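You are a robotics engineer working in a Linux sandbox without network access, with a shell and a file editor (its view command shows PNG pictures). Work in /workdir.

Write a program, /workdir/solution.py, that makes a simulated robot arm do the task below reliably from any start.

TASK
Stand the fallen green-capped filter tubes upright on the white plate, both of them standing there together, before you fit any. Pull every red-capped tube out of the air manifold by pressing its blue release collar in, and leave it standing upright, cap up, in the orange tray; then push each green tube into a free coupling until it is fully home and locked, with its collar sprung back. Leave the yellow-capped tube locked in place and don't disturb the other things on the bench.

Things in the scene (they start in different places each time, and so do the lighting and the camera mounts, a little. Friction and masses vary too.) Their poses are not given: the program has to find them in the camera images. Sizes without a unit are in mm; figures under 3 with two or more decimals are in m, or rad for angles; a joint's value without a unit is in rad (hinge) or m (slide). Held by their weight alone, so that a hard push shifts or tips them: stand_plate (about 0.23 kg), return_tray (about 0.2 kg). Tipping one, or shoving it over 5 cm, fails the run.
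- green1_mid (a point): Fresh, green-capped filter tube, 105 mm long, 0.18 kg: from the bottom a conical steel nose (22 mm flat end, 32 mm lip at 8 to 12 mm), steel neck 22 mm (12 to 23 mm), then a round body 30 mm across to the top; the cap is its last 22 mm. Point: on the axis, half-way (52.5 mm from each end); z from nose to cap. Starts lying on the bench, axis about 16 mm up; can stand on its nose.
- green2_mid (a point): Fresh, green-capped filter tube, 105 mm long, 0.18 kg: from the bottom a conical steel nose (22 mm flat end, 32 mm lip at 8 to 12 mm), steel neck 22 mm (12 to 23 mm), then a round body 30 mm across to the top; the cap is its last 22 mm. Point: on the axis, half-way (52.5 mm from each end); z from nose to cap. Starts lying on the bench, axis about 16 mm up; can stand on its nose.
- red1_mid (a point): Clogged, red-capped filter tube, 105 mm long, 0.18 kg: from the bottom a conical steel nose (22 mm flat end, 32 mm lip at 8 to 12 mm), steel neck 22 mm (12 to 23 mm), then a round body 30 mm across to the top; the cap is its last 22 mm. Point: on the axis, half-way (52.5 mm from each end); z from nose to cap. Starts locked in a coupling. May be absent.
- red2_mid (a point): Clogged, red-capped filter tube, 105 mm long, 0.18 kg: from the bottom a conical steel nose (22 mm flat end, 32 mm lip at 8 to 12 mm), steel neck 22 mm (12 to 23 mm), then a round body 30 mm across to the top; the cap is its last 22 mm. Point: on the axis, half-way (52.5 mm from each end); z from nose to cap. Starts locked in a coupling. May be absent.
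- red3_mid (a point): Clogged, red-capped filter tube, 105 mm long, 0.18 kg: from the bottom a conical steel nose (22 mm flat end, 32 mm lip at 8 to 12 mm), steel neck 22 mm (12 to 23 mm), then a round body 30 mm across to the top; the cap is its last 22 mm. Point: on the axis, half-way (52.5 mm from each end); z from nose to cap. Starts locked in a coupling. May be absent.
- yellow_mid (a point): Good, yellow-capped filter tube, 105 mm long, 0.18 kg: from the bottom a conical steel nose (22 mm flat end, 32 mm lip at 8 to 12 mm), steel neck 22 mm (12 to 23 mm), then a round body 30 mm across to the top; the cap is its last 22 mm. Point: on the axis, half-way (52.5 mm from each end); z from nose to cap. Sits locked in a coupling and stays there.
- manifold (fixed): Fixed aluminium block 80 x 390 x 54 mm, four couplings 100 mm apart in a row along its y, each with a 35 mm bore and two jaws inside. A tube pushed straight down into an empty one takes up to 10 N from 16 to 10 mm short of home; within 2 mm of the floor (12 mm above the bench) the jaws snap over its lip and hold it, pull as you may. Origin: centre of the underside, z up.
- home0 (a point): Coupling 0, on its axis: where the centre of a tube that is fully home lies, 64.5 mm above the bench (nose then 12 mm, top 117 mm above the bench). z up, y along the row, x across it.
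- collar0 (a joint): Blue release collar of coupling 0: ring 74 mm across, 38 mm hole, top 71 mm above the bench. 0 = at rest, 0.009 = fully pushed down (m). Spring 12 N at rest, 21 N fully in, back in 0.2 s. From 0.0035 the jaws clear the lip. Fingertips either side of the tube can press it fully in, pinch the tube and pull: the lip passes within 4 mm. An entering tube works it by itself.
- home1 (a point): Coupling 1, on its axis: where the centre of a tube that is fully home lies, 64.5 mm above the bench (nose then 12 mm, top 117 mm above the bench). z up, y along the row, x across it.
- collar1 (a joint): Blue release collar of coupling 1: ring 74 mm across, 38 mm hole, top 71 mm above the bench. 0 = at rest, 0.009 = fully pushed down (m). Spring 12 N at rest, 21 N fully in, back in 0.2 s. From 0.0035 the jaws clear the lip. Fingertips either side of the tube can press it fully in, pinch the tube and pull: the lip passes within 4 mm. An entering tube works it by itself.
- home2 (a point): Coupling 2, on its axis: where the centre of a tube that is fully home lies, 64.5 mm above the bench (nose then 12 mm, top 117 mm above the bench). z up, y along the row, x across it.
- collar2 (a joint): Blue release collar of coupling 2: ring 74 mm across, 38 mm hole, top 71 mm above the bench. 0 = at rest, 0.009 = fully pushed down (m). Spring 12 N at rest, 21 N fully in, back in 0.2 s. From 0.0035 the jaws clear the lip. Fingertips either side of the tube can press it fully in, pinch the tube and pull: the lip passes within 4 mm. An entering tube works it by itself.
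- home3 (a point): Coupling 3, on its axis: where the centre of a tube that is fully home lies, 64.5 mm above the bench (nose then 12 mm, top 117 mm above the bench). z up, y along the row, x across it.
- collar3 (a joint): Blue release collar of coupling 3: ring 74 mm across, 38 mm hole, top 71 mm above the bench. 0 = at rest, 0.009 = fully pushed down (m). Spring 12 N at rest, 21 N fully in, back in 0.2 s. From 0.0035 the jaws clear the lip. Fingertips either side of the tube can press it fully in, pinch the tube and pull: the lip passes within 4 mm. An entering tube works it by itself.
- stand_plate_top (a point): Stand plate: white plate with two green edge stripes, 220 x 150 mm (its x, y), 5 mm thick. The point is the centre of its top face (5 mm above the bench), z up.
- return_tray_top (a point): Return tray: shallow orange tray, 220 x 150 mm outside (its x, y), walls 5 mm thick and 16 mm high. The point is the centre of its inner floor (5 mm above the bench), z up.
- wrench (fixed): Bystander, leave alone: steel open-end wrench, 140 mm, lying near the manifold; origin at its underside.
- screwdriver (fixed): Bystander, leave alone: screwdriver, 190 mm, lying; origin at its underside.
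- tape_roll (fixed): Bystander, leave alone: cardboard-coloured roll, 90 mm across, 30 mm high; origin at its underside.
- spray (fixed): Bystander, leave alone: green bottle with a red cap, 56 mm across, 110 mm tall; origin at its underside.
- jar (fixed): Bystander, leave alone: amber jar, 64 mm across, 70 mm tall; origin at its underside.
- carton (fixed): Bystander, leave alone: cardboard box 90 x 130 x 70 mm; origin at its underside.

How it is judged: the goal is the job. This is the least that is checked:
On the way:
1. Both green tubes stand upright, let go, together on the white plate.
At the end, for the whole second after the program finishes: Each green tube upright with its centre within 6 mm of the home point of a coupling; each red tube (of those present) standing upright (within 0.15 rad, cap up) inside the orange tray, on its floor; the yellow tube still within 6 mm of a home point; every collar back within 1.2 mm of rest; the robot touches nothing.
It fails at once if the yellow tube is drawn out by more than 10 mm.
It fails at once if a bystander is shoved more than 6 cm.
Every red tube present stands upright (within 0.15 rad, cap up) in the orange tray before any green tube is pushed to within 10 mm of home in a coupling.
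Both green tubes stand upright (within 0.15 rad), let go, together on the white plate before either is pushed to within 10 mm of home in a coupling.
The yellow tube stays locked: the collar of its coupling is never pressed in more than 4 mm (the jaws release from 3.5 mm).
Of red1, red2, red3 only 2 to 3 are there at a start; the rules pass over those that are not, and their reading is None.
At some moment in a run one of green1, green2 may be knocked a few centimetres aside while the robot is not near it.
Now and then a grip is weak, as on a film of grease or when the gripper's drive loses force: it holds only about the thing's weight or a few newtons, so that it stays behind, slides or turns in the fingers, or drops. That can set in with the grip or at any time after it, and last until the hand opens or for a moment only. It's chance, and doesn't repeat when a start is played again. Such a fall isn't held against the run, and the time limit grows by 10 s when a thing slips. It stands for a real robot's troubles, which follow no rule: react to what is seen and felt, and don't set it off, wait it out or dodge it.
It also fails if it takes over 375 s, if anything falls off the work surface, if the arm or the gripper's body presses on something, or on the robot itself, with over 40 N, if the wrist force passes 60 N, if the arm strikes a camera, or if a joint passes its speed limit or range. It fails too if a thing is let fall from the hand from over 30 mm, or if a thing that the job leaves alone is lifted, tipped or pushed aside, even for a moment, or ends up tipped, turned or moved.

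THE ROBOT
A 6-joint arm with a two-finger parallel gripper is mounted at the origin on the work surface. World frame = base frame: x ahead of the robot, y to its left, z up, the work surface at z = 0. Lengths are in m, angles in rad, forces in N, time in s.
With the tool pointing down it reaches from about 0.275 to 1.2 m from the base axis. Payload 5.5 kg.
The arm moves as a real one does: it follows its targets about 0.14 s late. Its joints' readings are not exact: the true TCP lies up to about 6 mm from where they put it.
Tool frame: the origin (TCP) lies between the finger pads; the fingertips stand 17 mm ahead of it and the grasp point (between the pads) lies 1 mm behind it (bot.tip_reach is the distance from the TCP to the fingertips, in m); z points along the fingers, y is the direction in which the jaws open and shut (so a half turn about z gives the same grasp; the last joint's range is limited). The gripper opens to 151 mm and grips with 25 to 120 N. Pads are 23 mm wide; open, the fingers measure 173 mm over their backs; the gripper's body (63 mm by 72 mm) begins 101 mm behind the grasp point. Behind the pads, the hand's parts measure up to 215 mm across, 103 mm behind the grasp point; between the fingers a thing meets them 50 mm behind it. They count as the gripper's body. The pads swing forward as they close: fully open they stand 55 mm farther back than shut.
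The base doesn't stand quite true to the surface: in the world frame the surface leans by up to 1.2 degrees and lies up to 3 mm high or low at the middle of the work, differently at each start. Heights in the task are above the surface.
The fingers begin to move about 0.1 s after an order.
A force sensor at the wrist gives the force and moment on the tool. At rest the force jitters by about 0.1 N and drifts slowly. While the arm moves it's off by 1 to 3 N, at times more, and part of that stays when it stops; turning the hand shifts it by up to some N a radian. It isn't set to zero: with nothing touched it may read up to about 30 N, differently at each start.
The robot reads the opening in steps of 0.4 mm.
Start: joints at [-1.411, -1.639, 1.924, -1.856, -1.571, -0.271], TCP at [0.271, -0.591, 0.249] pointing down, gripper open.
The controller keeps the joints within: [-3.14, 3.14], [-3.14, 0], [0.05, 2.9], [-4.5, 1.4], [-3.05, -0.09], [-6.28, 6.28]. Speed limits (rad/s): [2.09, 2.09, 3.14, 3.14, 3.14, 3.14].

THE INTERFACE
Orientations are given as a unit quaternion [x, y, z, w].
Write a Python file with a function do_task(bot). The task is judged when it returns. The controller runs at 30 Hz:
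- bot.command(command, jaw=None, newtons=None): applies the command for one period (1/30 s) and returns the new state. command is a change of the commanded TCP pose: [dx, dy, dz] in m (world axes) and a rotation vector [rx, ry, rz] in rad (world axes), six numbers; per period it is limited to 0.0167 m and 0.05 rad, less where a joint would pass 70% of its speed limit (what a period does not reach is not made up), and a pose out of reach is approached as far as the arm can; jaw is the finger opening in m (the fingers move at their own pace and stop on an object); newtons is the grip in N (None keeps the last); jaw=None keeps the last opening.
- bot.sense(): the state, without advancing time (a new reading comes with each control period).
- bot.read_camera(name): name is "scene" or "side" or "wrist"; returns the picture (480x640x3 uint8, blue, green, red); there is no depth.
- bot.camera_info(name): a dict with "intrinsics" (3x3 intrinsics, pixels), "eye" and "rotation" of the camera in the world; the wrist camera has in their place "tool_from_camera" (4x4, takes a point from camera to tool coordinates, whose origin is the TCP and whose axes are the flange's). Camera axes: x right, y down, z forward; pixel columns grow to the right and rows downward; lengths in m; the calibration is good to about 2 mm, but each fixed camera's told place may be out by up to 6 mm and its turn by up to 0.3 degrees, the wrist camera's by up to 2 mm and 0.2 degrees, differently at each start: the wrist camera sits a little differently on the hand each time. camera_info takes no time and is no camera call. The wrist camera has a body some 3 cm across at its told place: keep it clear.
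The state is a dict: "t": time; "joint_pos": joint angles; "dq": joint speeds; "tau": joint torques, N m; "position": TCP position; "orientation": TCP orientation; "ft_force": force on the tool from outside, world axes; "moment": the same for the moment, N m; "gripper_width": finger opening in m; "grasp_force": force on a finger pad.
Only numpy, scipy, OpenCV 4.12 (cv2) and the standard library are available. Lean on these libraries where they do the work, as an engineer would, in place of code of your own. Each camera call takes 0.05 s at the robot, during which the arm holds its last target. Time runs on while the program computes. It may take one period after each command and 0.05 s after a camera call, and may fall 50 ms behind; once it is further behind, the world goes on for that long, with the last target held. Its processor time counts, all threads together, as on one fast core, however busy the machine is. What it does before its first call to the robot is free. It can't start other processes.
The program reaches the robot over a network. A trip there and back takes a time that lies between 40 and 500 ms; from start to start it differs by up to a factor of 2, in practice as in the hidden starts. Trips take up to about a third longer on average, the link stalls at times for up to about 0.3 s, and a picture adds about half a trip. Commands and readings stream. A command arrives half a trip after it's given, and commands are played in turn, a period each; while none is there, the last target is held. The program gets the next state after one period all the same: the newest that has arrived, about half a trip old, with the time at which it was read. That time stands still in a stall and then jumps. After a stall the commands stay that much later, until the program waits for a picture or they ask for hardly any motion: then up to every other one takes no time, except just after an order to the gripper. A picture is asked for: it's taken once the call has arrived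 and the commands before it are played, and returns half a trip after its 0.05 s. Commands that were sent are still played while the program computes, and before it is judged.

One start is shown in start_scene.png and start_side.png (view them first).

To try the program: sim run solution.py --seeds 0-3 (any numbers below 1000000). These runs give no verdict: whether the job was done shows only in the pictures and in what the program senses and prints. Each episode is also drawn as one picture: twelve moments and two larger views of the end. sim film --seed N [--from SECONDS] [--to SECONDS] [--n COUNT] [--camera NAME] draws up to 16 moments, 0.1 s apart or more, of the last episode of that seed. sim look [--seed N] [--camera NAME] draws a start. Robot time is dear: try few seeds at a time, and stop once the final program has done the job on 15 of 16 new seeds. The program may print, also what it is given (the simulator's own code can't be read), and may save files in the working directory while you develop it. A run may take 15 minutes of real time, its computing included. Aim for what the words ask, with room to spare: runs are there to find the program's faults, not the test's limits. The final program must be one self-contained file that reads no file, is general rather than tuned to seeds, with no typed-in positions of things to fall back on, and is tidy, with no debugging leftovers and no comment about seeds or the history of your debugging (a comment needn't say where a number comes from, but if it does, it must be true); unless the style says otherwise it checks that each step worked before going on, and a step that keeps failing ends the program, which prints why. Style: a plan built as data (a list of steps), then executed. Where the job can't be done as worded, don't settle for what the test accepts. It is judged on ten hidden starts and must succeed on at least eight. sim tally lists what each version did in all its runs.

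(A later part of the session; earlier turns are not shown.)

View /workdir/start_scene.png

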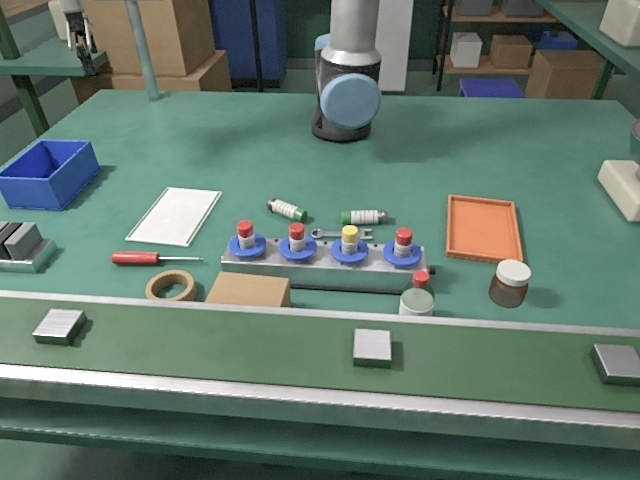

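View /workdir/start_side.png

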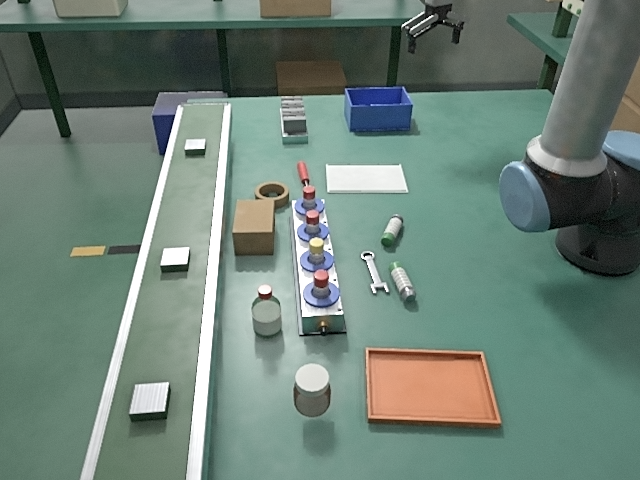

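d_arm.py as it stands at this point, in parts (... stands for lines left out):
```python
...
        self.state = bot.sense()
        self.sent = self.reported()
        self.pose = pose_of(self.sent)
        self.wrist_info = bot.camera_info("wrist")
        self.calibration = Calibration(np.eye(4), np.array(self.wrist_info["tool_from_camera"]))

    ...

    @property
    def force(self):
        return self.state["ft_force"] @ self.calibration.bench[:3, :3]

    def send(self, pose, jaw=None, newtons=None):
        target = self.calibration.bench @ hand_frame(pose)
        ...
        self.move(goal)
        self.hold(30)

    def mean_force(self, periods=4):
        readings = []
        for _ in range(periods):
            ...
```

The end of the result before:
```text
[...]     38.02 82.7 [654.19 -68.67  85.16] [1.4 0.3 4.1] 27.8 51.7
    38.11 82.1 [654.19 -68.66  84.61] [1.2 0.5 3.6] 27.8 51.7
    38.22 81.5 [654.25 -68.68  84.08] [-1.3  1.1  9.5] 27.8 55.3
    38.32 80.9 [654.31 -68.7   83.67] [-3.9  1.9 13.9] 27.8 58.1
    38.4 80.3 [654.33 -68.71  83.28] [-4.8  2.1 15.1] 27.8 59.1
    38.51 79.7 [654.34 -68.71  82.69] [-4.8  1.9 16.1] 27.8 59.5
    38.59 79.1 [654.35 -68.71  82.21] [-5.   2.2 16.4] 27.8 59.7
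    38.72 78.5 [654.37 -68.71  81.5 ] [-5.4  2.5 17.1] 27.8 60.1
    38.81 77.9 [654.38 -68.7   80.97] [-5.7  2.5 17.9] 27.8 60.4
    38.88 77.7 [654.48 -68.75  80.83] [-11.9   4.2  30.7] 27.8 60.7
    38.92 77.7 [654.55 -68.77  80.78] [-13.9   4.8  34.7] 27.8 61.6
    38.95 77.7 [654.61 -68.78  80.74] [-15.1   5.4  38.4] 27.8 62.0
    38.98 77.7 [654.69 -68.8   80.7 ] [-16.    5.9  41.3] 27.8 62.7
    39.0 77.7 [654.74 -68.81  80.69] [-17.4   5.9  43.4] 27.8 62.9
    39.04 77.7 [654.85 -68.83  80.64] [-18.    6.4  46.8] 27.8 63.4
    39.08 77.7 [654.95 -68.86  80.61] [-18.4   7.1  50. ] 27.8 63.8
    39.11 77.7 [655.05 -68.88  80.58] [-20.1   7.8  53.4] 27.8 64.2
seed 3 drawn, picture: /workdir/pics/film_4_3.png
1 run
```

```bash
cd /workdir; python3 -c "
import cv2,numpy as np,pickle
l,p,_=pickle.load(open('d/r8348.pkl','rb'));ims=[x[1] for x in p[2:]];ims=[ims[i] for i in (0,1,2,4,5,6)]
cv2.imwrite('m.png',np.vstack([np.hstack(ims[:3]),np.hstack(ims[3:6])]))"
```

View /workdir/m.png

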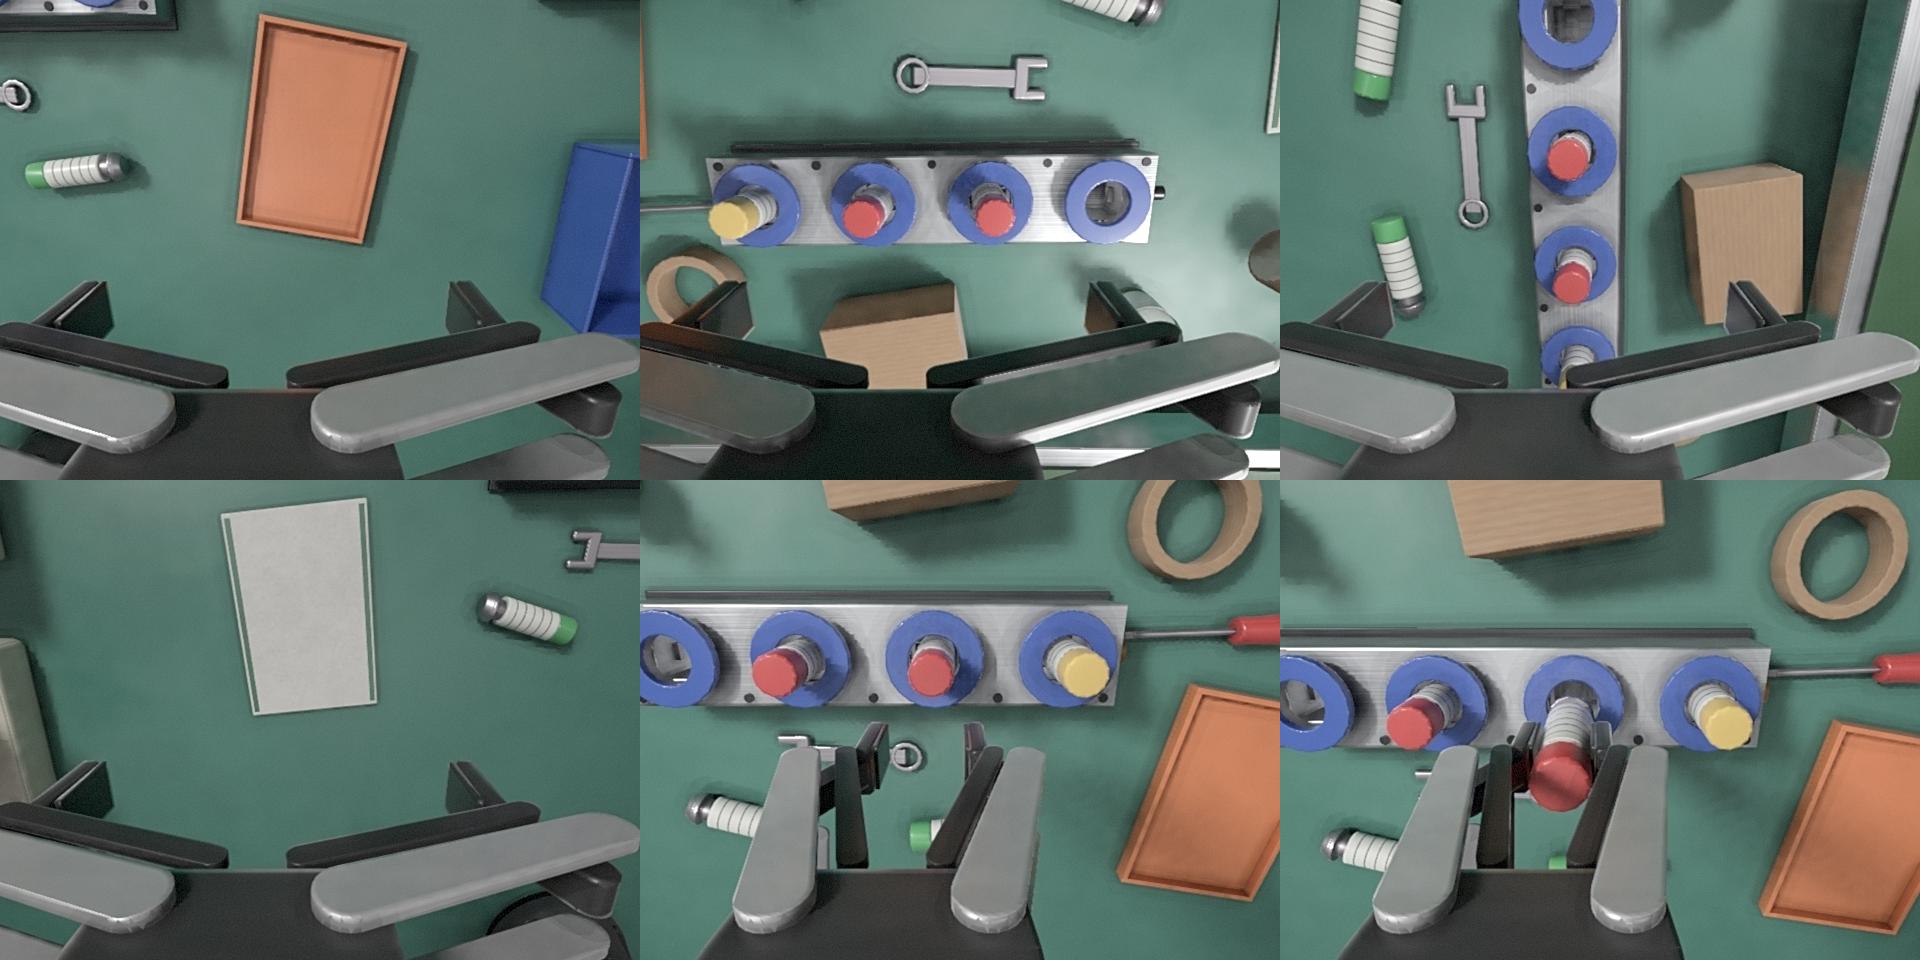

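```bash
cd /workdir; python3 - <<'E'
s=open('a_head.py').read()
s=s.replace("from scipy.spatial.transform","from scipy.spatial import ConvexHull\nfrom scipy.spatial.transform")
s=s.replace("from dataclasses import dataclass\n","from dataclasses import dataclass\nfrom functools import partial\nfrom itertools import product\nfrom typing import Callable\n")
s=s.replace("""HOME_NOSE = 0.012
""","""MANIFOLD_HALF, HOME_NOSE = np.array([0.195, 0.040]), 0.012
""")
s=s.replace("""JAW_WIDE, JAW_CLEAR = 0.150, 0.050
WRIST_SETBACK, WRIST_MIN_RADIUS, YAW_LIMIT = 0.382, 0.36, 4.3
CLEAR_VIEW_ROWS = 236
""","""JAW_WIDE, JAW_CLEAR, JAW_SNUG, JAW_HOLDING = 0.150, 0.050, 0.039, 0.029
GRIP = 40.0
WRIST_SETBACK, WRIST_MIN_RADIUS, YAW_LIMIT, MAX_SWING = 0.382, 0.36, 4.3, 1.0
STIFFNESS = 25000.0  # N/m with which the arm resists being held off its target
FINE_LEAD = 0.0012  # how far a command may run ahead of the readings near a hard stop
CLEAR_VIEW_ROWS = 240  # rows of the wrist picture that the fingers never cover

# Working heights and rules.
TRAVEL_HEIGHT, SURVEY_HEIGHT, TALLEST_BYSTANDER = 0.175, 0.27, 0.115
GRIP_AT_TOP = 0.086
UPRIGHT_TILT = 0.13
ATTEMPTS = 6
""")
s=s.replace("TUBE_LENGTH, TUBE_RADIUS, LIP_RADIUS = 0.105, 0.015, 0.016","TUBE_LENGTH, TUBE_RADIUS, LIP_RADIUS, LYING_HEIGHT = 0.105, 0.015, 0.016, 0.0155")
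open('a_head.py','w').write(s)

s=open('c_tubes.py').read()
i=s.index("    def fit(self, guess");
s=s[:i].replace("        self.random = np.random.default_rng(0)\n","")+'''    def cap_pixels(self):
        """Centres of the blobs of cap colour that are about the size of a cap."""
        _, _, stats, centres = cv2.connectedComponentsWithStats(np.uint8(self.cap_mask))
        full = (2 * TUBE_RADIUS * self.camera.intrinsics[0, 0] / self.camera.eye[2]) ** 2
        return [c for c, area in zip(centres[1:], stats[1:, cv2.CC_STAT_AREA]) if 0.2 < area / full < 4.5]

    def shows(self, pose):
        cap, rings, _ = self.evidence(pose.mid[None], pose.axis[None])[0]
        return cap > 0.55 and rings > 0.04 if pose.tilt < UPRIGHT_TILT else cap > 0.15 and rings > 0.2


def fit_tube(sights, guess, ways, population=160, rounds=9):
    """Cross-entropy search for the pose that agrees best with the pictures."""
    random = np.random.default_rng(0)
    start = np.r_[guess.mid, guess.axis]
    best, spread = np.zeros(len(ways)), np.eye(len(ways))
    for _ in range(rounds):
        trials = np.vstack([best, random.multivariate_normal(best, spread, population)])
        poses = start + trials @ ways
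        scores = np.mean([sight.score(poses[:, :3], unit(poses[:, 3:])) for sight in sights], axis=0)
        elite = trials[np.argsort(-scores)[:population // 8]]
        spread = 0.8 * (elite - best).T @ (elite - best) / len(elite) + 0.1 * spread
        best = elite[0]
    pose = poses[scores.argmax()]
    return TubePose(pose[:3], unit(pose[3:]), scores.max())


def best_of(sights, mids, axes):
    k = sum(sight.score(mids, axes) for sight in sights).argmax()
    return TubePose(mids[k], axes[k])


def fit_level(sights, guess):
    """Fit a tube that may have slid or turned on whatever it rests on."""
    turns = [] if guess.tilt < UPRIGHT_TILT else [0.08 * np.cross(UP, guess.axis)]
    return fit_tube(sights, guess, freedom(0.003 * np.eye(3)[:2], turns))


def fit_resting(sight, pixel, floor_at):
    """The tube, standing or lying flat, whose cap is seen at a pixel."""
    cap_at = partial(sight.camera.point_at_height, pixel)
    foot = cap_at(CAP_MIDDLE + SITE_FLOOR)
    cap = cap_at(floor_at(cap_at(LYING_HEIGHT)) + LYING_HEIGHT)
    axes = heading(np.radians(np.arange(0, 360, 6)))
    guesses = [standing_at(foot, floor_at(foot)),
               best_of([sight], cap - (CAP_MIDDLE - TUBE_LENGTH / 2) * axes, axes)]
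    return max((fit_level([sight], guess) for guess in guesses), key=lambda pose: pose.score)


def fit_in_stereo(sights, near):
    """The tube, in any attitude, whose cap is seen in both pictures closest to a point."""
    caps = []
    for pixels in product(*(sight.cap_pixels() for sight in sights)):
        matrices = [s.camera.intrinsics @ np.linalg.inv(s.camera.pose)[:3] for s in sights]
        point = cv2.triangulatePoints(*matrices, *pixels)[:, 0]
        point = point[:3] / point[3]
        error = max(np.linalg.norm(s.camera.project(point) - pixel) for s, pixel in zip(sights, pixels))
        if error < 6 and -0.02 < point[2] < 0.2:
            caps.append(point)
    if not caps:
        return None
    cap = min(caps, key=lambda point: np.linalg.norm((point - near)[:2]))
    tilt, turn = np.meshgrid(np.radians(np.arange(0, 121, 7.5)), np.radians(np.arange(0, 360, 6)))
    axes = (np.sin(tilt)[..., None] * heading(turn) + np.cos(tilt)[..., None] * UP).reshape(-1, 3)
    caps = np.repeat([cap + dz * UP for dz in (-0.008, 0, 0.008)], len(axes), axis=0)
    axes = np.tile(axes, (3, 1))
    pose = best_of(sights, caps - (CAP_MIDDLE - TUBE_LENGTH / 2) * axes, axes)
    for size in (1.0, 0.5):
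        ways = freedom(np.diag([0.002, 0.002, 0.005]), 0.12 * np.linalg.svd(pose.axis[None])[2][1:])
        ways[3:, :3] = -(CAP_MIDDLE - TUBE_LENGTH / 2) * ways[3:, 3:]
        pose = fit_tube(sights, pose, size * ways, population=240, rounds=10)
    return pose


def fit_in_hand(sight, expected):
    """Pose of the held tube in tool coordinates; it can only slide or turn between the pads."""
    forward, jaw = np.eye(3)[0], np.eye(3)[1]
    sideways = np.cross(jaw, expected.axis)
    steady = fit_tube([sight], expected, freedom([0.0005 * forward, 0.0005 * jaw, 0.0005 * UP]), rounds=4)
    turn, along, aside = (g.reshape(-1, 1) for g in np.meshgrid(
        np.radians(np.arange(-90, 91, 6)), np.arange(-0.06, 0.061, 0.002), np.arange(-0.016, 0.017, 0.004)))
    axes = np.cos(turn) * expected.axis + np.sin(turn) * sideways
    rough = best_of([sight], along * axes + aside * np.cross(jaw, axes), axes)
    ways = freedom([0.002 * forward, 0.0005 * jaw, 0.004 * UP], [0.08 * np.cross(jaw, rough.axis)])
    slipped = fit_tube([sight], rough, ways, population=240, rounds=12)
    return steady, slipped


'''
open('c_tubes.py','w').write(s)
s=open('a_head.py').read()
s=s.replace("BODY_START, CAP_START = 0.023, 0.083","CAP_START, CAP_MIDDLE = 0.083, 0.094")
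open('a_head.py','w').write(s)

s=open('d_arm.py').read()
s=s.replace("""        self.wrist_info = bot""","""        self.picture_times = []
        self.wrist_info = bot""")
i=s.index("    def mean_force")
s=s[:i]+'''    def catch_up(self):
        """Wait until the readings show the effect of every command given so far."""
        self.hold(int(self.delay / PERIOD) + 4)

    def mean_force(self, periods=3):
        readings = []
        for _ in range(periods):
            self.hold(1)
            readings.append(self.force)
        return np.mean(readings, axis=0)

    def tare(self):
        self.settle()
        self.zero = self.zero + self.mean_force()

    def feel(self, direction, distance, limit, lead=FINE_LEAD, comply=False):
        """Advance until a force over the limit is met; returns where that was, or None at the end.

        The arm is stiff and the readings are late, so the command runs at most `lead` ahead of
        the last reading. With `comply` the hand also gives way to sideways force.
        """
        start, advance, aside = self.pose, 0.0, np.zeros(3)
        pace, creep = lead / self.delay * PERIOD, 0.0005 * PERIOD
        before = self.position
        for _ in range(int(3 * distance / pace) + 120):
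            resistance = -self.force @ direction
            lateral = self.force + resistance * direction
            if resistance > limit or np.linalg.norm(lateral) > 25:
                return (before + self.position) / 2
            reached = (self.position - start[:3]) @ direction
            if advance == distance and reached + max(resistance, 0) / STIFFNESS > distance - 0.4 * lead:
                break
            advance = min(np.clip(reached + lead, advance + creep, advance + pace), distance)
            excess = np.linalg.norm(lateral) - 3.0 - 0.5 * abs(resistance)
            if comply and excess > 0:
                aside += unit(lateral) * excess / STIFFNESS * PERIOD / self.delay
            before = self.position
            self.send(shifted(start, advance * direction + aside))
        return None

    def go_to(self, point, speed=0.1):
        self.move(np.r_[point, self.pose[3:]], speed)

    def open(self, width):
        self.send(self.pose, width)
        for _ in range(90):
            self.hold(1)
            if abs(self.opening - width) < 0.002:
                return
        raise StepFailed("the jaws do not open")

    def close(self):
        """Close the jaws and wait until they have stopped."""
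        start, widths = self.opening, {}
        self.send(self.pose, 0.0, GRIP)
        for _ in range(90):
            self.hold(1)
            widths[self.state["t"]] = self.opening
            recent = list(widths.values())[-5:]
            if max(recent) < start - 0.002 and np.ptp(recent) < 0.0005:
                return

    @property
    def holds_tube(self):
        return abs(self.opening - JAW_HOLDING) < 0.005

    def picture(self, name):
        asked = self.state["t"]
        image = self.bot.read_camera(name)
        self.state = self.bot.sense()
        self.picture_times.append(self.state["t"] - asked)
        return image

    def fixed_view(self, name):
        info = self.bot.camera_info(name)
        pose = frame(Rotation.from_quat(info["rotation"]), info["eye"])
        return View(self.picture(name), np.array(info["intrinsics"]), pose, on_wrist=False)

    def wrist_view(self):
        self.settle()
        image = self.picture("wrist")
        return View(image, np.array(self.wrist_info["intrinsics"]), self.reported(), on_wrist=True)


'''
s=s.replace('''        return self.state["ft_force"] @ self.calibration.bench[:3, :3]
''','''        return np.array(self.state["ft_force"]) @ self.calibration.bench[:3, :3] - self.zero

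    @property
    def delay(self):
        """Time from a command to the reading that shows it: a trip over the link plus the arm's lag."""
        return max(np.median(self.picture_times) - 0.05, 0.06) / 1.5 + 0.18
''').replace("        self.picture_times = []\n","        self.zero, self.picture_times = np.zeros(3), []\n")
open('d_arm.py','w').write(s)
E
cat > e_bench.py <<'E'
# ---------------------------------------------------------------------------- what is on the bench

@dataclass(eq=False)
class Tube:
    """A tube as last seen or left; `certain` is false once it may have ended up some other way."""
    name: str
    colour: str
    pose: TubePose
    certain: bool = True


def hand_spheres(opening):
    """Centres (tool frame) and radii of spheres that stand for the hand; the first 18 are the fingertips."""
    inner, tip = opening / 2, tip_reach(opening)
    rows = [(x, side * (inner + y), tip, 0.0) for side in (-1, 1)
            for x in (-PAD_HALF, 0, PAD_HALF) for y in (0, FINGER_THICKNESS / 2, FINGER_THICKNESS)]
    for side, x in product((-1, 1), (-0.007, 0.007)):
        rows += [(x, side * (inner + 0.0055), tip - 0.012, 0.005), (x, side * (inner + 0.0055), tip - 0.028, 0.006),
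                 (x, side * (inner + 0.012), tip - 0.045, 0.010), (x, side * (inner + 0.017), tip - 0.066, 0.016),
                 (x, side * (inner / 2 + 0.025), -0.09, 0.020)]
    rows += [(0, 0, -z, 0.05) for z in (0.14, 0.19, 0.25)] + [(0.087, 0.018, -0.206, 0.025), (0, 0, -0.35, 0.08)]
    rows = np.array(rows)
    return rows[:, :3], rows[:, 3]


def tube_spheres(pose):
    return np.array([pose.at(s) for s in np.linspace(0.012, TUBE_LENGTH - 0.012, 6)]), np.full(6, LIP_RADIUS)


class Layout:
    """Manifold, plate and tray, and the free room among them."""

    def __init__(self, places):
        self.frames = {name: flat_frame(place) for name, place in places.items()}
        self.places = places
        manifold = self.frames["manifold"]
        self.couplings = [transform(manifold, np.array([x, 0, 0])) for x in COUPLING_OFFSETS]
        self.along = manifold[:3, 0]
        self.inward = -manifold[:3, 1] * np.sign(manifold[:3, 1] @ manifold[:3, 3])
        self.aisle = manifold[:3, 3] + 0.19 * self.inward

        walls = [(side * (SITE_HALF - TRAY_WALL / 2) * across, np.where(across, TRAY_WALL / 2, SITE_HALF))
                 for side in (-1, 1) for across in np.eye(2)]
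        self.blocks = [("manifold", (0, 0), MANIFOLD_HALF, COLLAR_TOP), ("plate", (0, 0), SITE_HALF, SITE_FLOOR),
                       ("tray", (0, 0), SITE_HALF, SITE_FLOOR)] + [("tray", *wall, TRAY_RIM) for wall in walls]

        # Bystanders are not located: all but the room round the three things, and from there
        # towards the robot, is taken to be filled to the height of the tallest.
        signs = np.array([[1, 1], [1, -1], [-1, 1], [-1, -1]])
        corners = np.vstack([transform(self.frames[name], np.c_[signs * (half + 0.03), np.zeros(4)])
                             for name, _, half, _ in self.blocks[:3]])
        self.room = ConvexHull(np.vstack([corners, corners + 0.2 * self.inward])[:, :2]).equations

    def local(self, name, points):
        return transform(np.linalg.inv(self.frames[name]), points)

    def on_site(self, name, point, margin=0.0):
        return (np.abs(self.local(name, point)[:2]) < SITE_HALF - margin).all()

    def coupling_at(self, point):
        distances = [np.linalg.norm((point - coupling)[:2]) for coupling in self.couplings]
        return int(np.argmin(distances)) if min(distances) < 0.012 else None

    def floor_at(self, point):
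        if self.coupling_at(point) is not None:
            return HOME_NOSE
        return SITE_FLOOR if self.on_site("plate", point) or self.on_site("tray", point) else 0.0

    def gaps(self, points, tubes, mind_bystanders=True):
        """Distance of each point from the bench and from everything on it."""
        gaps = [points[:, 2]]
        for name, centre, half, top in self.blocks:
            beyond = np.abs(self.local(name, points) - [*centre, 0]) - [*half, top]
            gaps.append(np.linalg.norm(np.maximum(beyond, 0), axis=1) + np.minimum(beyond.max(axis=1), 0))
        for tube in tubes:
            offset = points - tube.pose.mid
            along = offset @ tube.pose.axis
            radial = np.linalg.norm(offset - along[:, None] * tube.pose.axis, axis=1)
            beyond = np.c_[np.abs(along) - TUBE_LENGTH / 2, radial - LIP_RADIUS]
            gaps.append(np.linalg.norm(np.maximum(beyond, 0), axis=1) + np.minimum(beyond.max(axis=1), 0))
        if mind_bystanders:
            inside = -(points[:, :2] @ self.room[:, :2].T + self.room[:, 2]).max(axis=1)
            gaps.append(np.maximum(inside, points[:, 2] - TALLEST_BYSTANDER))
        return np.min(gaps, axis=0)


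def reachable(hand):
    wrist = transform(hand, -WRIST_SETBACK * UP)
    return -hand[2, 2] > np.cos(MAX_SWING) and min(np.hypot(*wrist[:2]), np.hypot(*hand[:2, 3])) > WRIST_MIN_RADIUS


E
cat > f_job.py <<'E'
# ---------------------------------------------------------------------------- the job

class Job:
    """The robot's knowledge of the bench, and the actions that the steps of the plan are made of."""

    def __init__(self, bot):
        self.arm = Arm(bot)
        self.layout, self.tubes, self.lay_by_spots = None, [], []
        self.last_look = None

    def coloured(self, colour):
        return [tube for tube in self.tubes if tube.colour == colour]

    def others(self, tube):
        return [other for other in self.tubes if other is not tube]

    # ------------------------------------------------------------------------ moving

    def pose_for(self, hand):
        """The pose of a hand frame, with the yaw that takes the least turning."""
        pose, yaw = pose_of(hand), self.arm.pose[5]
        pose[5] = yaw + wrap(pose[5] - yaw)
        if abs(pose[5]) > YAW_LIMIT:
            pose[5] = wrap(pose[5])
        return pose

    def row_yaw(self):
        """The nearer of the two yaws at which the jaws open along the row of couplings."""
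        yaws = wrap(bearing(self.layout.inward) + np.array([0, np.pi]))
        yaws = [yaw for yaw in np.r_[yaws, yaws - 2 * np.pi, yaws + 2 * np.pi] if abs(yaw) < YAW_LIMIT]
        return min(yaws, key=lambda yaw: abs(yaw - self.arm.pose[5]))

    def travel(self, goal, jaw=None):
        """Take the empty hand to a pose, over everything on the bench."""
        arm = self.arm
        if arm.pose[2] < TRAVEL_HEIGHT - 0.005:
            arm.go_to(at_height(arm.pose, TRAVEL_HEIGHT), 0.25)
        above = shifted(goal, max(TRAVEL_HEIGHT - goal[2], 0) * UP)
        arm.move(above, jaw=jaw)
        if jaw is not None and goal[2] < above[2]:
            arm.open(jaw)
        if goal[2] < above[2]:
            arm.move(goal, 0.2)

    def clearance(self, hand, opening, tube, held=None):
        """Least gap between the hand, with what it holds, and everything but the tube."""
        centres, radii = hand_spheres(opening)
        if held:
            centres, radii = (np.concatenate(pair) for pair in zip((centres, radii), tube_spheres(held)))
        return (self.layout.gaps(transform(hand, centres), self.others(tube)) - radii).min()

    def carry(self, tube, held, goal):
        """Take the held tube to a pose by the lowest clear route, checking that it stays in the hand."""
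        start, reach = self.arm.pose, np.linalg.norm(held.at(0))
        for height, detour in product((0.055, 0.085, 0.135), (False, True)):
            ends = [shifted(pose, max(height + reach - pose[2], 0) * UP) for pose in (start, goal)]
            vias = [shifted(pose, 0.1 * self.layout.inward) for pose in ends
                    if self.layout.coupling_at(pose[:3]) is not None]
            route = [ends[0], *(vias if detour else []), ends[1]]
            if all(self.clearance(hand_frame(a + u * (b - a)), JAW_HOLDING, tube, held) > 0.01
                   for a, b in zip(route, route[1:]) for u in np.linspace(0, 1, 16)):
                break
        for pose in [*route, goal]:
            if np.abs(pose - self.arm.pose).max() > 0.0005:
                self.arm.move(pose, 0.22)
                self.check_held(tube)
                tube.pose = held.moved(hand_frame(pose))

    def let_go(self):
        self.arm.open(JAW_CLEAR)
        self.arm.go_to(at_height(self.arm.pose, max(TRAVEL_HEIGHT, self.arm.pose[2])), 0.2)

    # ------------------------------------------------------------------------ looking

    def sight(self, view, colour):
        return TubeSight(view.image, view.camera(self.arm.calibration), colour)

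    def look_at(self, point, height=TRAVEL_HEIGHT, aside=0.0, yaw=None, jaw=JAW_CLEAR):
        """A wrist picture with the point ahead of the fingers, and a little slant on upright things."""
        yaw = self.arm.pose[5] if yaw is None else yaw
        ahead = 0.025 if point[2] > 0.04 else 0.055
        spot = at_height(point, height) - ahead * heading(yaw) + aside * heading(yaw + np.pi / 2)
        spot[:2] *= max(1.0, WRIST_MIN_RADIUS / np.hypot(*spot[:2]))
        self.travel(hand_pose(spot, yaw), jaw)
        self.last_look = (self.arm.wrist_view(), self.arm.pose)
        return self.last_look[0]

    def unclaimed(self, view, colour, claimed):
        """Tubes of a colour in a picture, other than those at the claimed poses."""
        sight = self.sight(view, colour)
        taken = [sight.camera.project(pose.at(CAP_MIDDLE)) for pose in claimed]
        found = [fit_resting(sight, pixel, self.layout.floor_at) for pixel in sight.cap_pixels()
                 if all(np.linalg.norm(pixel - other) > 18 for other in taken)]
        return [pose for pose in found if sight.shows(pose)]

    def search(self, colour, near, claimed):
        """Yield the tubes seen from a series of places over the bench, nearest to a point first."""
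        layout = self.layout
        spots = [layout.aisle + a * layout.along + b * layout.inward
                 for a, b in product((0, -0.33, 0.33), (0.0, -0.2, 0.15, -0.36))]
        for spot in [near] + sorted(spots, key=lambda spot: np.linalg.norm((spot - near)[:2])):
            view = self.look_at(at_height(spot, 0.0), SURVEY_HEIGHT, yaw=self.row_yaw(), jaw=JAW_WIDE)
            found = self.unclaimed(view, colour, claimed)
            yield from sorted(found, key=lambda pose: np.linalg.norm(pose.mid - near))

    def confirm(self, tube):
        """The tube's exact pose, if a single picture shows it as it was left."""
        view, taken_from = self.last_look
        row_col = view.camera(self.arm.calibration).project(np.array([tube.pose.at(0.03), tube.pose.at(TUBE_LENGTH)]))
        in_couplings = self.layout.coupling_at(tube.pose.mid) is not None
        reusable = (taken_from is self.arm.pose and taken_from[2] < SURVEY_HEIGHT and not in_couplings
                    and ((row_col > 40) & (row_col < [600, CLEAR_VIEW_ROWS - 25])).all())
        for fresh in ([False, True] if reusable else [True]):
            if fresh:
                view = self.look_at(tube.pose.mid, yaw=self.row_yaw() if in_couplings else None)
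            sight = self.sight(view, tube.colour)
            pose = fit_level([sight], fit_level([sight], tube.pose))
            if sight.shows(pose) and pose.score > (0.8 if pose.tilt < UPRIGHT_TILT else 1.35):
                return pose
        return None

    def measure(self, tube, rough):
        """The tube's pose from two pictures, however it stands, leans or lies."""
        height = max(TRAVEL_HEIGHT, rough.at(TUBE_LENGTH)[2] + 0.065)
        sights = [self.sight(self.look_at(rough.mid, height, aside), tube.colour) for aside in (0.055, -0.055)]
        pose = fit_in_stereo(sights, rough.at(CAP_MIDDLE))
        if pose is None or not any(sight.shows(pose) for sight in sights):
            return None
        if any(np.linalg.norm(pose.mid - other.pose.mid) < 0.02 for other in self.others(tube)):
            return None
        floor = self.layout.floor_at(pose.mid)
        if pose.tilt < UPRIGHT_TILT:
            nose = pose.at(0)[2]
            return standing_at(pose.at(CAP_MIDDLE), floor if abs(nose - floor) < 0.005 else nose)
        if abs(pose.axis[2]) < 0.08 and abs(pose.mid[2] - floor - LYING_HEIGHT) < 0.003:
            return fit_level(sights, TubePose(at_height(pose.mid, floor + LYING_HEIGHT), heading(bearing(pose.axis))))
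        return pose

    def locate(self, tube):
        """Bring the tube's pose up to date, searching the bench for it if need be."""
        pose = self.confirm(tube) if tube.certain else None
        if pose is None and self.layout.coupling_at(tube.pose.mid) is not None:
            pose = self.measure(tube, standing_at(tube.pose.mid, HOME_NOSE))
        if pose is None:
            claimed = [other.pose for other in self.others(tube)]
            sightings = self.search(tube.colour, tube.pose.mid, claimed)
            pose = next(filter(None, (self.measure(tube, rough) for rough in sightings)), None)
        if pose is None:
            raise StepFailed(f"{tube.name} is nowhere to be seen")
        tube.pose, tube.certain = pose, True

    def coupling_in(self, view, index):
        """The centre of a coupling as its collar shows it in a close picture."""
        camera, centre = view.camera(self.arm.calibration), self.layout.couplings[index]
        _, pixels, _ = find_edges(SHAPES["manifold"], self.layout.places["manifold"], view, camera, 5)
        rim = np.array([camera.point_at_height(p, COLLAR_TOP)[:2] for p in pixels]).reshape(-1, 2)
        rim = rim[np.linalg.norm(rim - centre[:2], axis=1) < COLLAR_RADIUS + 0.008]
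        if len(rim) < 10:
            return centre
        fit = least_squares(lambda x: np.r_[np.linalg.norm(rim - x[:2], axis=1) - x[2], x[2] - COLLAR_RADIUS],
                            [*centre[:2], COLLAR_RADIUS], loss="soft_l1", f_scale=0.0003)
        return at_height(fit.x, 0.0)

    def check_held(self, tube):
        if not self.arm.holds_tube:
            self.let_go()
            raise StepFailed(f"{tube.name} is not in the hand")

    def see_held(self, tube, held):
        """Take a picture; returns it and the tube's pose in the hand, which may have slipped."""
        view = self.arm.wrist_view()
        self.check_held(tube)
        sight = TubeSight(view.image, Camera(view.intrinsics, self.arm.calibration.mount), tube.colour)
        steady, slipped = fit_in_hand(sight, held)
        DBG.append(("held", self.arm.state["t"], held, steady, slipped)); print("   held", round(self.arm.state["t"],1), held.mid*1000, (steady.mid-held.mid)*1000, round(steady.score,2), (slipped.mid-held.mid)*1000, round(np.degrees(np.arcsin(np.cross(held.axis,slipped.axis)[1])),1), round(slipped.score,2))
        if slipped.score < steady.score + 0.25:
            return view, held
        print(f"{tube.name} has slipped in the fingers")
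        return view, slipped

    # ------------------------------------------------------------------------ taking and putting

    def grip(self, tube):
        """Close on the tube; returns its pose in tool coordinates."""
        arm, opening = self.arm, self.arm.opening
        tube.certain = False
        arm.close()
        if arm.holds_tube and arm.state["grasp_force"] < GRIP / 2:
            print(f"the grip on {tube.name} feels weak; gripping again")
            arm.open(opening)
            arm.close()
        self.check_held(tube)
        held = tube.pose.moved(np.linalg.inv(hand_frame(np.r_[arm.position, arm.pose[3:]])))
        return TubePose(held.mid * [1, 0, 1], unit(held.axis * [1, 0, 1]))

    def grasps(self, pose):
        """Yield ways to grasp a tube, best first: (hand frame, least reach of the tips past its axis)."""
        if pose.tilt < UPRIGHT_TILT:
            for turn in np.radians([0, 30, -30, 60, -60, 90]):
                yield hand_frame(hand_pose(pose.at(GRIP_AT_TOP), self.arm.pose[5] + turn)), None
            return
        # The hand leans so as to share the tube's tilt between picking it up and standing it up.
        # Where there is no room for that it points straight down, and the tube is first laid aside.
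        jaw = unit(np.cross(UP, pose.axis))
        for angle, depth in [(pose.tilt / 2, 0.008), (pose.tilt / 2 + 0.1, 0.008), (pose.tilt, 0.002)]:
            fingers = Rotation.from_rotvec(-angle * jaw).apply(-pose.axis)
            for from_nose, side in product((0.055, 0.068, 0.044) if angle > 0.5 else (GRIP_AT_TOP,), (1, -1)):
                hand = np.eye(4)
                hand[:3] = np.c_[np.cross(side * jaw, fingers), side * jaw, fingers, pose.at(from_nose)]
                yield hand, depth

    def choose_grasp(self, tube):
        """The first grasp that is in reach and clear of other things: (hand frame, opening)."""
        for mind_bystanders, margin in ((True, 0.0035), (True, 0.001), (False, 0.001)):
            for (hand, depth), opening in product(self.grasps(tube.pose), (JAW_CLEAR, JAW_SNUG)):
                if not reachable(hand) or not (mind_bystanders or hand[2, 2] < -0.97):
                    continue
                centres, radii = (np.concatenate(parts) for parts in zip(*map(hand_spheres, (opening, JAW_HOLDING))))
                needed = np.where(radii > 0.012, 0.012, margin) + radii
                points = transform(hand, centres)
                most = 0.0 if depth is None else hand[2, 3] - points[radii == 0, 2].min() - depth
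                for rise in np.arange(0, most + 1e-6, 0.0005):
                    if all((self.layout.gaps(points + rise * UP - back * hand[:3, 2], self.others(tube),
                                             mind_bystanders) >= needed).all() for back in (0, 0.02, 0.04, 0.065)):
                        hand[2, 3] += rise
                        return hand, opening
        raise StepFailed(f"there is no room to grasp {tube.name}")

    def pick(self, tube):
        """Grasp a loose tube, standing or fallen; returns its pose in tool coordinates."""
        arm = self.arm
        hand, opening = self.choose_grasp(tube)
        fingers, goal = hand[:3, 2], self.pose_for(hand)
        self.travel(shifted(goal, -0.065 * fingers), opening)
        if tube.pose.tilt > UPRIGHT_TILT:
            sight = self.sight(arm.wrist_view(), tube.colour)
            seen = fit_level([sight], tube.pose)
            print("   hover", (seen.mid-tube.pose.mid)*1000, round(seen.score,2), opening, goal)
            if not sight.shows(seen):
                tube.certain = False
                raise StepFailed(f"{tube.name} has moved")
            goal, tube.pose = shifted(goal, seen.mid - tube.pose.mid), seen
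            arm.move(shifted(goal, -0.04 * fingers), 0.15)
            arm.move(shifted(goal, -0.007 * fingers), 0.1)
            arm.tare()
            touch = arm.feel(fingers, 0.007, 5.0)
            if touch is not None:
                print("   touched", (touch-goal[:3])*1000)
                arm.go_to(touch - 0.0035 * fingers)
        else:
            arm.move(goal, 0.1)
        arm.tare()
        return self.grip(tube)

    def pull(self, tube, index):
        """Press the collar in with the fingertips, pinch the tube and draw it past the jaws."""
        arm = self.arm
        view = self.look_at(tube.pose.mid, yaw=self.row_yaw()) if self.last_look[1] is not arm.pose else self.last_look[0]
        centre, yaw = self.coupling_in(view, index), self.row_yaw()
        print("   coupling", (centre-self.layout.couplings[index])*1000, (tube.pose.mid-centre)*1000)
        on_collar = COLLAR_TOP + tip_reach(JAW_SNUG)
        self.travel(hand_pose(at_height(centre, on_collar + 0.006), yaw), JAW_SNUG)
        arm.tare()
        touch = arm.feel(-UP, 0.013, 6.0, lead=0.0035)
        if touch is None:
            raise StepFailed("the collar is not where it was seen")
        print("   collar", (touch[2]-on_collar)*1000)
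        swing = tip_reach(JAW_HOLDING) - tip_reach(JAW_SNUG)
        arm.go_to(at_height(centre, touch[2] - COLLAR_TRAVEL + swing - 0.0005), 0.02)
        arm.catch_up()
        self.correct_height(touch[2] - on_collar)
        print("   pressed", arm.force)
        tube.pose = standing_at(centre, HOME_NOSE)
        held = self.grip(tube)
        print("   gripped", arm.force, arm.state["grasp_force"])
        if arm.feel(UP, 0.008, 15.0, lead=0.0015) is not None:
            self.let_go()
            raise StepFailed(f"{tube.name} is still locked in")
        return held

    def correct_height(self, error):
        """The bench is felt to lie higher than it looks: the wrist camera sits that much farther back."""
        old, lift = self.arm.calibration, partial(frame, Rotation.identity())
        self.arm.recalibrate(Calibration(old.bench @ lift(error * UP), lift(-error * UP) @ old.mount))

    def draw_clear(self, tube, held):
        """Lift a tube straight out of its coupling, however far it may have slid in the fingers."""
        for _ in range(3):
            short = COLLAR_TOP + 0.015 - held.moved(hand_frame(self.arm.pose)).at(0)[2]
            if short < 0.004:
                break
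            self.arm.go_to(self.arm.pose[:3] + short * UP, 0.08)
            _, held = self.see_held(tube, held)
        return held

    def placings(self, held, spots, upright):
        """Yield hand frames that put the held tube on one of the spots: (rank of the spot, frame)."""
        for (rank, spot), turn in product(enumerate(spots), np.radians(np.arange(0, 360, 15))):
            jaw, tool_jaw = heading(turn), np.eye(3)[1]
            axis = UP if upright else np.cross(UP, jaw)
            mid = spot + (TUBE_LENGTH / 2 if upright else LYING_HEIGHT) * UP
            for side in (1,) if upright else (1, -1):
                turned = (np.c_[axis, side * jaw, np.cross(axis, side * jaw)]
                          @ np.c_[held.axis, tool_jaw, np.cross(held.axis, tool_jaw)].T)
                if upright or abs(axis @ self.layout.along) > 0.95:
                    yield rank, frame(Rotation.from_matrix(turned), mid - turned @ held.mid)

    def choose_placing(self, tube, held, site):
        """Hand pose that stands the tube on the site or, if this grasp cannot, lays it on the open bench."""
        offsets = [(0.055, 0), (-0.055, 0)] if site == "plate" else [(0.065, 0), (0, 0), (-0.065, 0)]
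        offsets += list(product((0.07, -0.07, 0.035, -0.035, 0), (0.035, -0.035)))
        slots = [transform(self.layout.frames[site], np.array([x, y, SITE_FLOOR])) for x, y in offsets]
        for spots, upright in ((slots, True), (self.lay_by_spots, False)):
            gaps = self.layout.gaps(np.array(spots) + 0.045 * UP, self.others(tube))
            spots = [spot for spot, gap in zip(spots, gaps) if gap > 0.036][:5]
            options = []
            for rank, hand in self.placings(held, spots, upright):
                if reachable(hand):
                    centres, radii = hand_spheres(JAW_CLEAR)
                    gaps = self.layout.gaps(transform(hand, centres), self.others(tube)) - radii
                    tight, pose = gaps[radii > 0.012].min(), self.pose_for(hand)
                    if tight > 0.008 and gaps.min() > (0.008 if upright else -0.003):
                        turning = np.linalg.norm(pose[3:] - self.arm.pose[3:])
                        options.append((2 * rank + 0.3 * turning - 60 * min(tight, 0.035), pose))
            if options:
                return min(options, key=lambda option: option[0])[1], upright
        raise StepFailed(f"there is no room to put {tube.name} down")

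    def put(self, tube, held, site):
        """Carry the held tube over, set it down by feel and let go."""
        arm = self.arm
        for _ in range(3):
            goal, upright = self.choose_placing(tube, held, site)
            self.carry(tube, held, shifted(goal, 0.045 * UP))
            planned, (_, held) = held, self.see_held(tube, held)
            if held.axis @ planned.axis > np.cos(0.05):
                break
        goal = shifted(goal, planned.moved(hand_frame(goal)).mid - held.moved(hand_frame(goal)).mid)
        standoff = 0.005 if held is planned else 0.009
        arm.move(shifted(goal, standoff * UP), 0.1)
        arm.tare()
        tube.pose = held.moved(hand_frame(goal))
        self.check_held(tube)
        touch = arm.feel(-UP, 2 * standoff + 0.002, 4.0)
        print("   put", goal, None if touch is None else (touch-goal[:3])*1000)
        if touch is not None:
            arm.go_to(at_height(arm.pose, touch[2]))
        self.let_go()
        if upright:
            tube.pose, tube.certain = standing_at(tube.pose.mid, SITE_FLOOR), True

    def push_home(self, tube, held):
        """Push the held tube, already in line with its coupling, to the floor and tug it to test the lock."""
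        arm = self.arm

        def short_of_home():
            return held.moved(hand_frame(arm.pose)).at(0)[2] - HOME_NOSE

        stop = None
        for short, lead in ((0.024, 0.006), (0.007, 0.003), (-0.006, FINE_LEAD)):
            if stop is None and short_of_home() > short:
                stop = arm.feel(-UP, short_of_home() - short, 21.0, lead, comply=True)
        print("   pushed", short_of_home()*1000, stop, arm.force)
        locked = False
        if stop is not None:
            arm.go_to(at_height(arm.pose, stop[2]))
            arm.catch_up()
            taut = arm.feel(UP, 0.005, 7.0) if short_of_home() < 0.006 else None
            print("   tug", None if taut is None else (taut-stop)*1000, arm.force)
            locked = taut is not None
            arm.go_to(at_height(arm.pose, stop[2] + 0.0007))
        tube.pose = standing_at(arm.pose, HOME_NOSE)
        self.let_go()
        if not locked:
            raise StepFailed(f"{tube.name} has not locked")
        tube.certain = True

    # ------------------------------------------------------------------------ steps

    def survey(self):
        """Find manifold, plate, tray and tubes, and calibrate the bench plane and the wrist camera."""
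        arm, told = self.arm, self.arm.calibration
        views = [arm.fixed_view(name) for name in ("scene", "side")]
        rough = {name: match_shape(shape, views, told, *WORK_AREA, 0.005, np.radians(np.arange(0, 180, 5)))
                 for name, shape in SHAPES.items()}
        first, last = sorted(("plate", "tray"), key=lambda name: np.linalg.norm(rough[name][:2] - arm.pose[:2]))
        across = rough["manifold"][2] - np.pi / 2
        # Turning the hand about its own axis over the manifold shows where the camera sits on it.
        stations = [(first, SURVEY_HEIGHT, 0.05, 0.0)]
        stations += [("manifold", 0.21, 0.0, across + turn) for turn in (0, np.pi / 2, np.pi)]
        stations += [(last, SURVEY_HEIGHT, 0.05, np.pi)]
        sightings = []
        for name, height, ahead, yaw in stations:
            self.travel(hand_pose(at_height(rough[name], height) - ahead * heading(yaw), yaw), JAW_WIDE)
            view, yaws = arm.wrist_view(), rough[name][2] + np.radians(np.arange(-8, 9))
            sightings.append((name, view, match_shape(SHAPES[name], [view], told, rough[name][:2],
                                                      (0.03, 0.03), 0.002, yaws)))
        calibration, places = adjust_layout(sightings, told.mount)
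        print("   cal", calibration.bench[2], (calibration.mount-told.mount)[:3,3]*1000, places)
        arm.recalibrate(calibration)
        self.layout, self.tubes = Layout(places), []

        over_manifold = [view for name, view, _ in sightings if name == "manifold"]
        for coupling, colour in product(self.layout.couplings, ("red", "yellow")):
            cap = at_height(coupling, HOME_NOSE + TUBE_LENGTH) + 0.006 * heading(np.arange(6.0))
            share = [sample(colour_mask(v.image, colour), v.camera(calibration).project(cap[None])).mean()
                     for v in over_manifold]
            if np.median(share) > 0.5:
                name = f"{colour} tube {len(self.coloured(colour)) + 1}"
                self.tubes.append(Tube(name, colour, standing_at(coupling, HOME_NOSE)))

        greens = []
        for pose in self.search("green", self.layout.aisle, greens):
            greens.append(pose)
            if len(greens) == 2:
                break
        if len(greens) < 2 or len(self.coloured("red")) < 2 or len(self.coloured("yellow")) != 1:
            raise StepFailed("not every tube can be seen")
        self.tubes += [Tube(f"green tube {k + 1}", "green", pose) for k, pose in enumerate(greens)]
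        self.lay_by_spots = [at_height(pose.mid, 0.0) for pose in greens]
        self.lay_by_spots += [self.layout.aisle + 0.05 * self.layout.inward + a * self.layout.along
                              for a in (0, -0.12, 0.12)]

    def stands_on(self, tube, site):
        return (tube.pose.tilt < UPRIGHT_TILT and self.layout.on_site(site, tube.pose.mid, 0.02)
                and tube.pose.at(0)[2] < SITE_FLOOR + 0.004)

    def in_coupling(self, tube):
        return self.layout.coupling_at(tube.pose.mid) if tube.pose.tilt < UPRIGHT_TILT else None

    def stand(self, tube, site):
        """Stand a tube on the plate or in the tray, from wherever it is."""
        self.locate(tube)
        if self.stands_on(tube, site):
            return
        index = self.in_coupling(tube)
        locked = index is not None and tube.pose.at(0)[2] < HOME_NOSE + 0.007
        held = self.pull(tube, index) if locked else self.pick(tube)
        if index is not None:
            held = self.draw_clear(tube, held)
        self.put(tube, held, site)
        self.locate(tube)
        if not self.stands_on(tube, site):
            raise StepFailed(f"{tube.name} does not stand on the {site} yet")

    def check_standing(self, colour, site):
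        """See all tubes of a colour standing on their site together; stand up any that has fallen."""
        tubes = sorted(self.coloured(colour), key=lambda tube: np.linalg.norm(tube.pose.mid - self.arm.pose[:3]))
        for tube in tubes:
            self.locate(tube)
            if not self.stands_on(tube, site):
                self.stand(tube, site)
                raise StepFailed(f"{tube.name} had to be stood up again")

    def fit(self, tube):
        """Push a green tube into a free coupling until it is locked."""
        arm = self.arm
        self.locate(tube)
        if tube.pose.tilt > UPRIGHT_TILT:
            self.stand(tube, "plate")
        index = self.in_coupling(tube)
        held = self.pick(tube)
        if index is None:
            taken = [self.in_coupling(other) for other in self.others(tube)]
            index = min((k for k in range(len(COUPLING_OFFSETS)) if k not in taken),
                        key=lambda k: np.linalg.norm(self.layout.couplings[k] - tube.pose.mid))
            above = at_height(self.layout.couplings[index], COLLAR_TOP + 0.055)
            self.carry(tube, held, self.hand_holding(held, above))
            view, held = self.see_held(tube, held)
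            if held.axis @ -UP < np.cos(0.1) or held.at(TUBE_LENGTH)[2] > 0.0:
                self.put(tube, held, "plate")
                raise StepFailed(f"{tube.name} had to be set down to take a new grip")
            centre = self.coupling_in(view, index)
            print("   coupling", (centre-self.layout.couplings[index])*1000)
            arm.move(self.hand_holding(held, at_height(centre, COLLAR_TOP + 0.004)), 0.1)
            arm.tare()
            self.check_held(tube)
        self.push_home(tube, held)

    def hand_holding(self, held, nose):
        """Pose, at the present yaw, that holds the tube upright with its nose at a point."""
        lean = np.arctan2(held.axis[0], -held.axis[2])
        hand = hand_frame(hand_pose(nose, self.arm.pose[5])) @ frame(Rotation.from_euler("y", lean), np.zeros(3))
        hand[:3, 3] -= hand[:3, :3] @ held.at(0)
        return self.pose_for(hand)

    def check_fitted(self):
        """See the green and yellow tubes home in their couplings; fit again any green one that is not."""
        for tube in self.coloured("green") + self.coloured("yellow"):
            self.locate(tube)
            if self.in_coupling(tube) is None or abs(tube.pose.at(0)[2] - HOME_NOSE) > 0.005:
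                if tube.colour == "green":
                    self.fit(tube)
                raise StepFailed(f"{tube.name} was not home")


# ---------------------------------------------------------------------------- the plan

@dataclass
class Step:
    title: str
    action: Callable
    arguments: tuple = ()


def build_plan(job):
    greens, reds = job.coloured("green"), job.coloured("red")
    check_plate = Step("check the plate", job.check_standing, ("green", "plate"))
    check_tray = Step("check the tray", job.check_standing, ("red", "tray"))
    return [
        *(Step(f"stand {tube.name} on the plate", job.stand, (tube, "plate")) for tube in greens),
        check_plate,
        *(Step(f"move {tube.name} to the tray", job.stand, (tube, "tray")) for tube in reds),
        check_tray,
        check_plate,
        *(Step(f"fit {tube.name}", job.fit, (tube,)) for tube in greens),
        Step("check the manifold", job.check_fitted),
        check_tray,
    ]


def execute(job, plan):
    """Run the steps in turn, trying each again if it fails; returns whether all were done."""
    for step in plan:
        for _ in range(ATTEMPTS):
            try:
                step.action(*step.arguments)
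                print(f"{job.arm.state['t']:5.1f} s  done: {step.title}")
                break
            except StepFailed as failure:
                print(f"{job.arm.state['t']:5.1f} s  {step.title}: {failure}")
        else:
            print(f"giving up: '{step.title}' failed {ATTEMPTS} times")
            return False
    return True


def do_task(bot):
    job = Job(bot)
    if execute(job, [Step("survey the bench", job.survey)]) and execute(job, build_plan(job)):
        print("the job is done")
    job.arm.hold(10)
E
sed -i 's/^ATTEMPTS = 6/ATTEMPTS = 6\nWORK_AREA = ((0.65, 0.0), (0.40, 0.65))  # centre and half size of the part of the bench that is in reach and in view/' a_head.py
cat > mk.sh <<'E'
cat a_head.py b_vision.py c_tubes.py d_arm.py e_bench.py f_job.py > full.py
(cat full.py; echo "DBG=[]"; cat rec.py) > dev.py
E
sh mk.sh; time sim run dev.py --seeds 3
```

```text
seed 3: ran (170.61 s, 3.77 s of it while the program computed)
  peaks (forces smoothed over 0.04 s; joint_speed as a share of its limit): {'wrist_N': 33.21, 'joint_speed': 0.49}
  printed:
    KEY 8348
       cal [ 0.0006 -0.0003  1.      0.0016] [ 0.316  -0.9427  0.1078] {'manifold': array([ 0.6531, -0.0186,  1.5828]), 'plate': array([0.4802, 0.366 , 0.0999]), 'tray': array([ 0.5024, -0.3614,  2.9699])}
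     15.7 s  done: survey the bench
       hover [0.112  3.5652 0.    ] 1.89 0.05 [ 0.4662 -0.0928  0.023  -0.7793 -0.0978 -1.446 ]
       held 32.3 [-3.7321  0.      7.1812] [0.0171 0.0946 2.3004] 1.08 [-1.7614 -0.4133  7.7907] 1.9 1.15
       put [ 0.535   0.3638  0.0599  0.7854 -0.     -1.5708] [-0.0613  0.036   1.6196]
     50.8 s  stand green tube 1 on the plate: green tube 1 does not stand on the plate yet
       hover [-0.2968 -0.4733  0.    ] 1.94 0.05 [ 0.2864  0.2193  0.0193 -0.      0.      1.3213]
       held 65.5 [ 2.3875 -0.     11.8792] [ 0.9582 -0.0189  1.2082] 1.77 [-1.3184 -0.2566  5.579 ] -2.4 1.79
       put [ 0.4654 -0.0973  0.0274  0.0097 -0.0026  1.309 ] [-0.1152 -0.0653 -3.4192]
     77.4 s  stand green tube 1 on the plate: green tube 1 does not stand on the plate yet
       hover [0.2371 0.6389 0.    ] 1.95 0.05 [ 0.4653 -0.0976  0.0193  0.      0.      1.3138]
       held 88.6 [ 2.5562 -0.      8.8621] [-0.8702  0.0362  2.5533] 1.73 [-2.865  -0.352   6.4464] -1.6 1.75
       put [ 0.4654 -0.0974  0.0243  0.0158 -0.0042  1.309 ] [-0.0803  0.171  -4.4441]
    101.0 s  stand green tube 1 on the plate: green tube 1 does not stand on the plate yet
       hover [0.3493 0.6944 0.    ] 1.94 0.05 [ 0.4653 -0.0978  0.0194 -0.      0.      1.3078]
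       held 111.7 [ 2.5683 -0.      8.9107] [ 0.7161 -0.2734  3.299 ] 1.59 [-2.1294 -0.3117  9.4232] -0.4 1.76
       put [ 0.4654 -0.0975  0.0244  0.0211 -0.0056  1.309 ] [-0.0747  0.1688  0.0933]
    122.6 s  stand green tube 1 on the plate: green tube 1 does not stand on the plate yet
       hover [0.3563 0.672  0.    ] 1.94 0.05 [ 0.4654 -0.0977  0.0193 -0.      0.      1.3097]
       held 133.2 [ 2.5621 -0.      8.899 ] [-1.4418 -0.2178  3.8571] 1.74 [-2.1241 -0.2393  5.0803] -0.2 1.75
       put [ 0.4654 -0.0975  0.0243  0.0237 -0.0064  1.309 ] [-0.0962  0.1715 -4.0582]
    145.4 s  stand green tube 1 on the plate: green tube 1 does not stand on the plate yet
       hover [0.3287 0.6808 0.    ] 1.95 0.05 [ 0.4654 -0.0976  0.0195  0.     -0.      1.3094]
       held 156.1 [ 2.5623 -0.      8.8891] [-0.7799 -0.0108  2.4241] 1.73 [-2.7007 -0.2663  6.2212] -1.2 1.75
       put [ 0.4654 -0.0975  0.0243  0.0176 -0.0047  1.309 ] [-0.1062  0.1679 -4.1572]
    168.6 s  stand green tube 1 on the plate: green tube 1 does not stand on the plate yet
    giving up: 'stand green tube 1 on the plate' failed 6 times
seed 3 drawn, picture: /workdir/pics/film_5_3.png
1 run

real	2m46.575s
user	0m0.030s
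sys	0m0.008s
```

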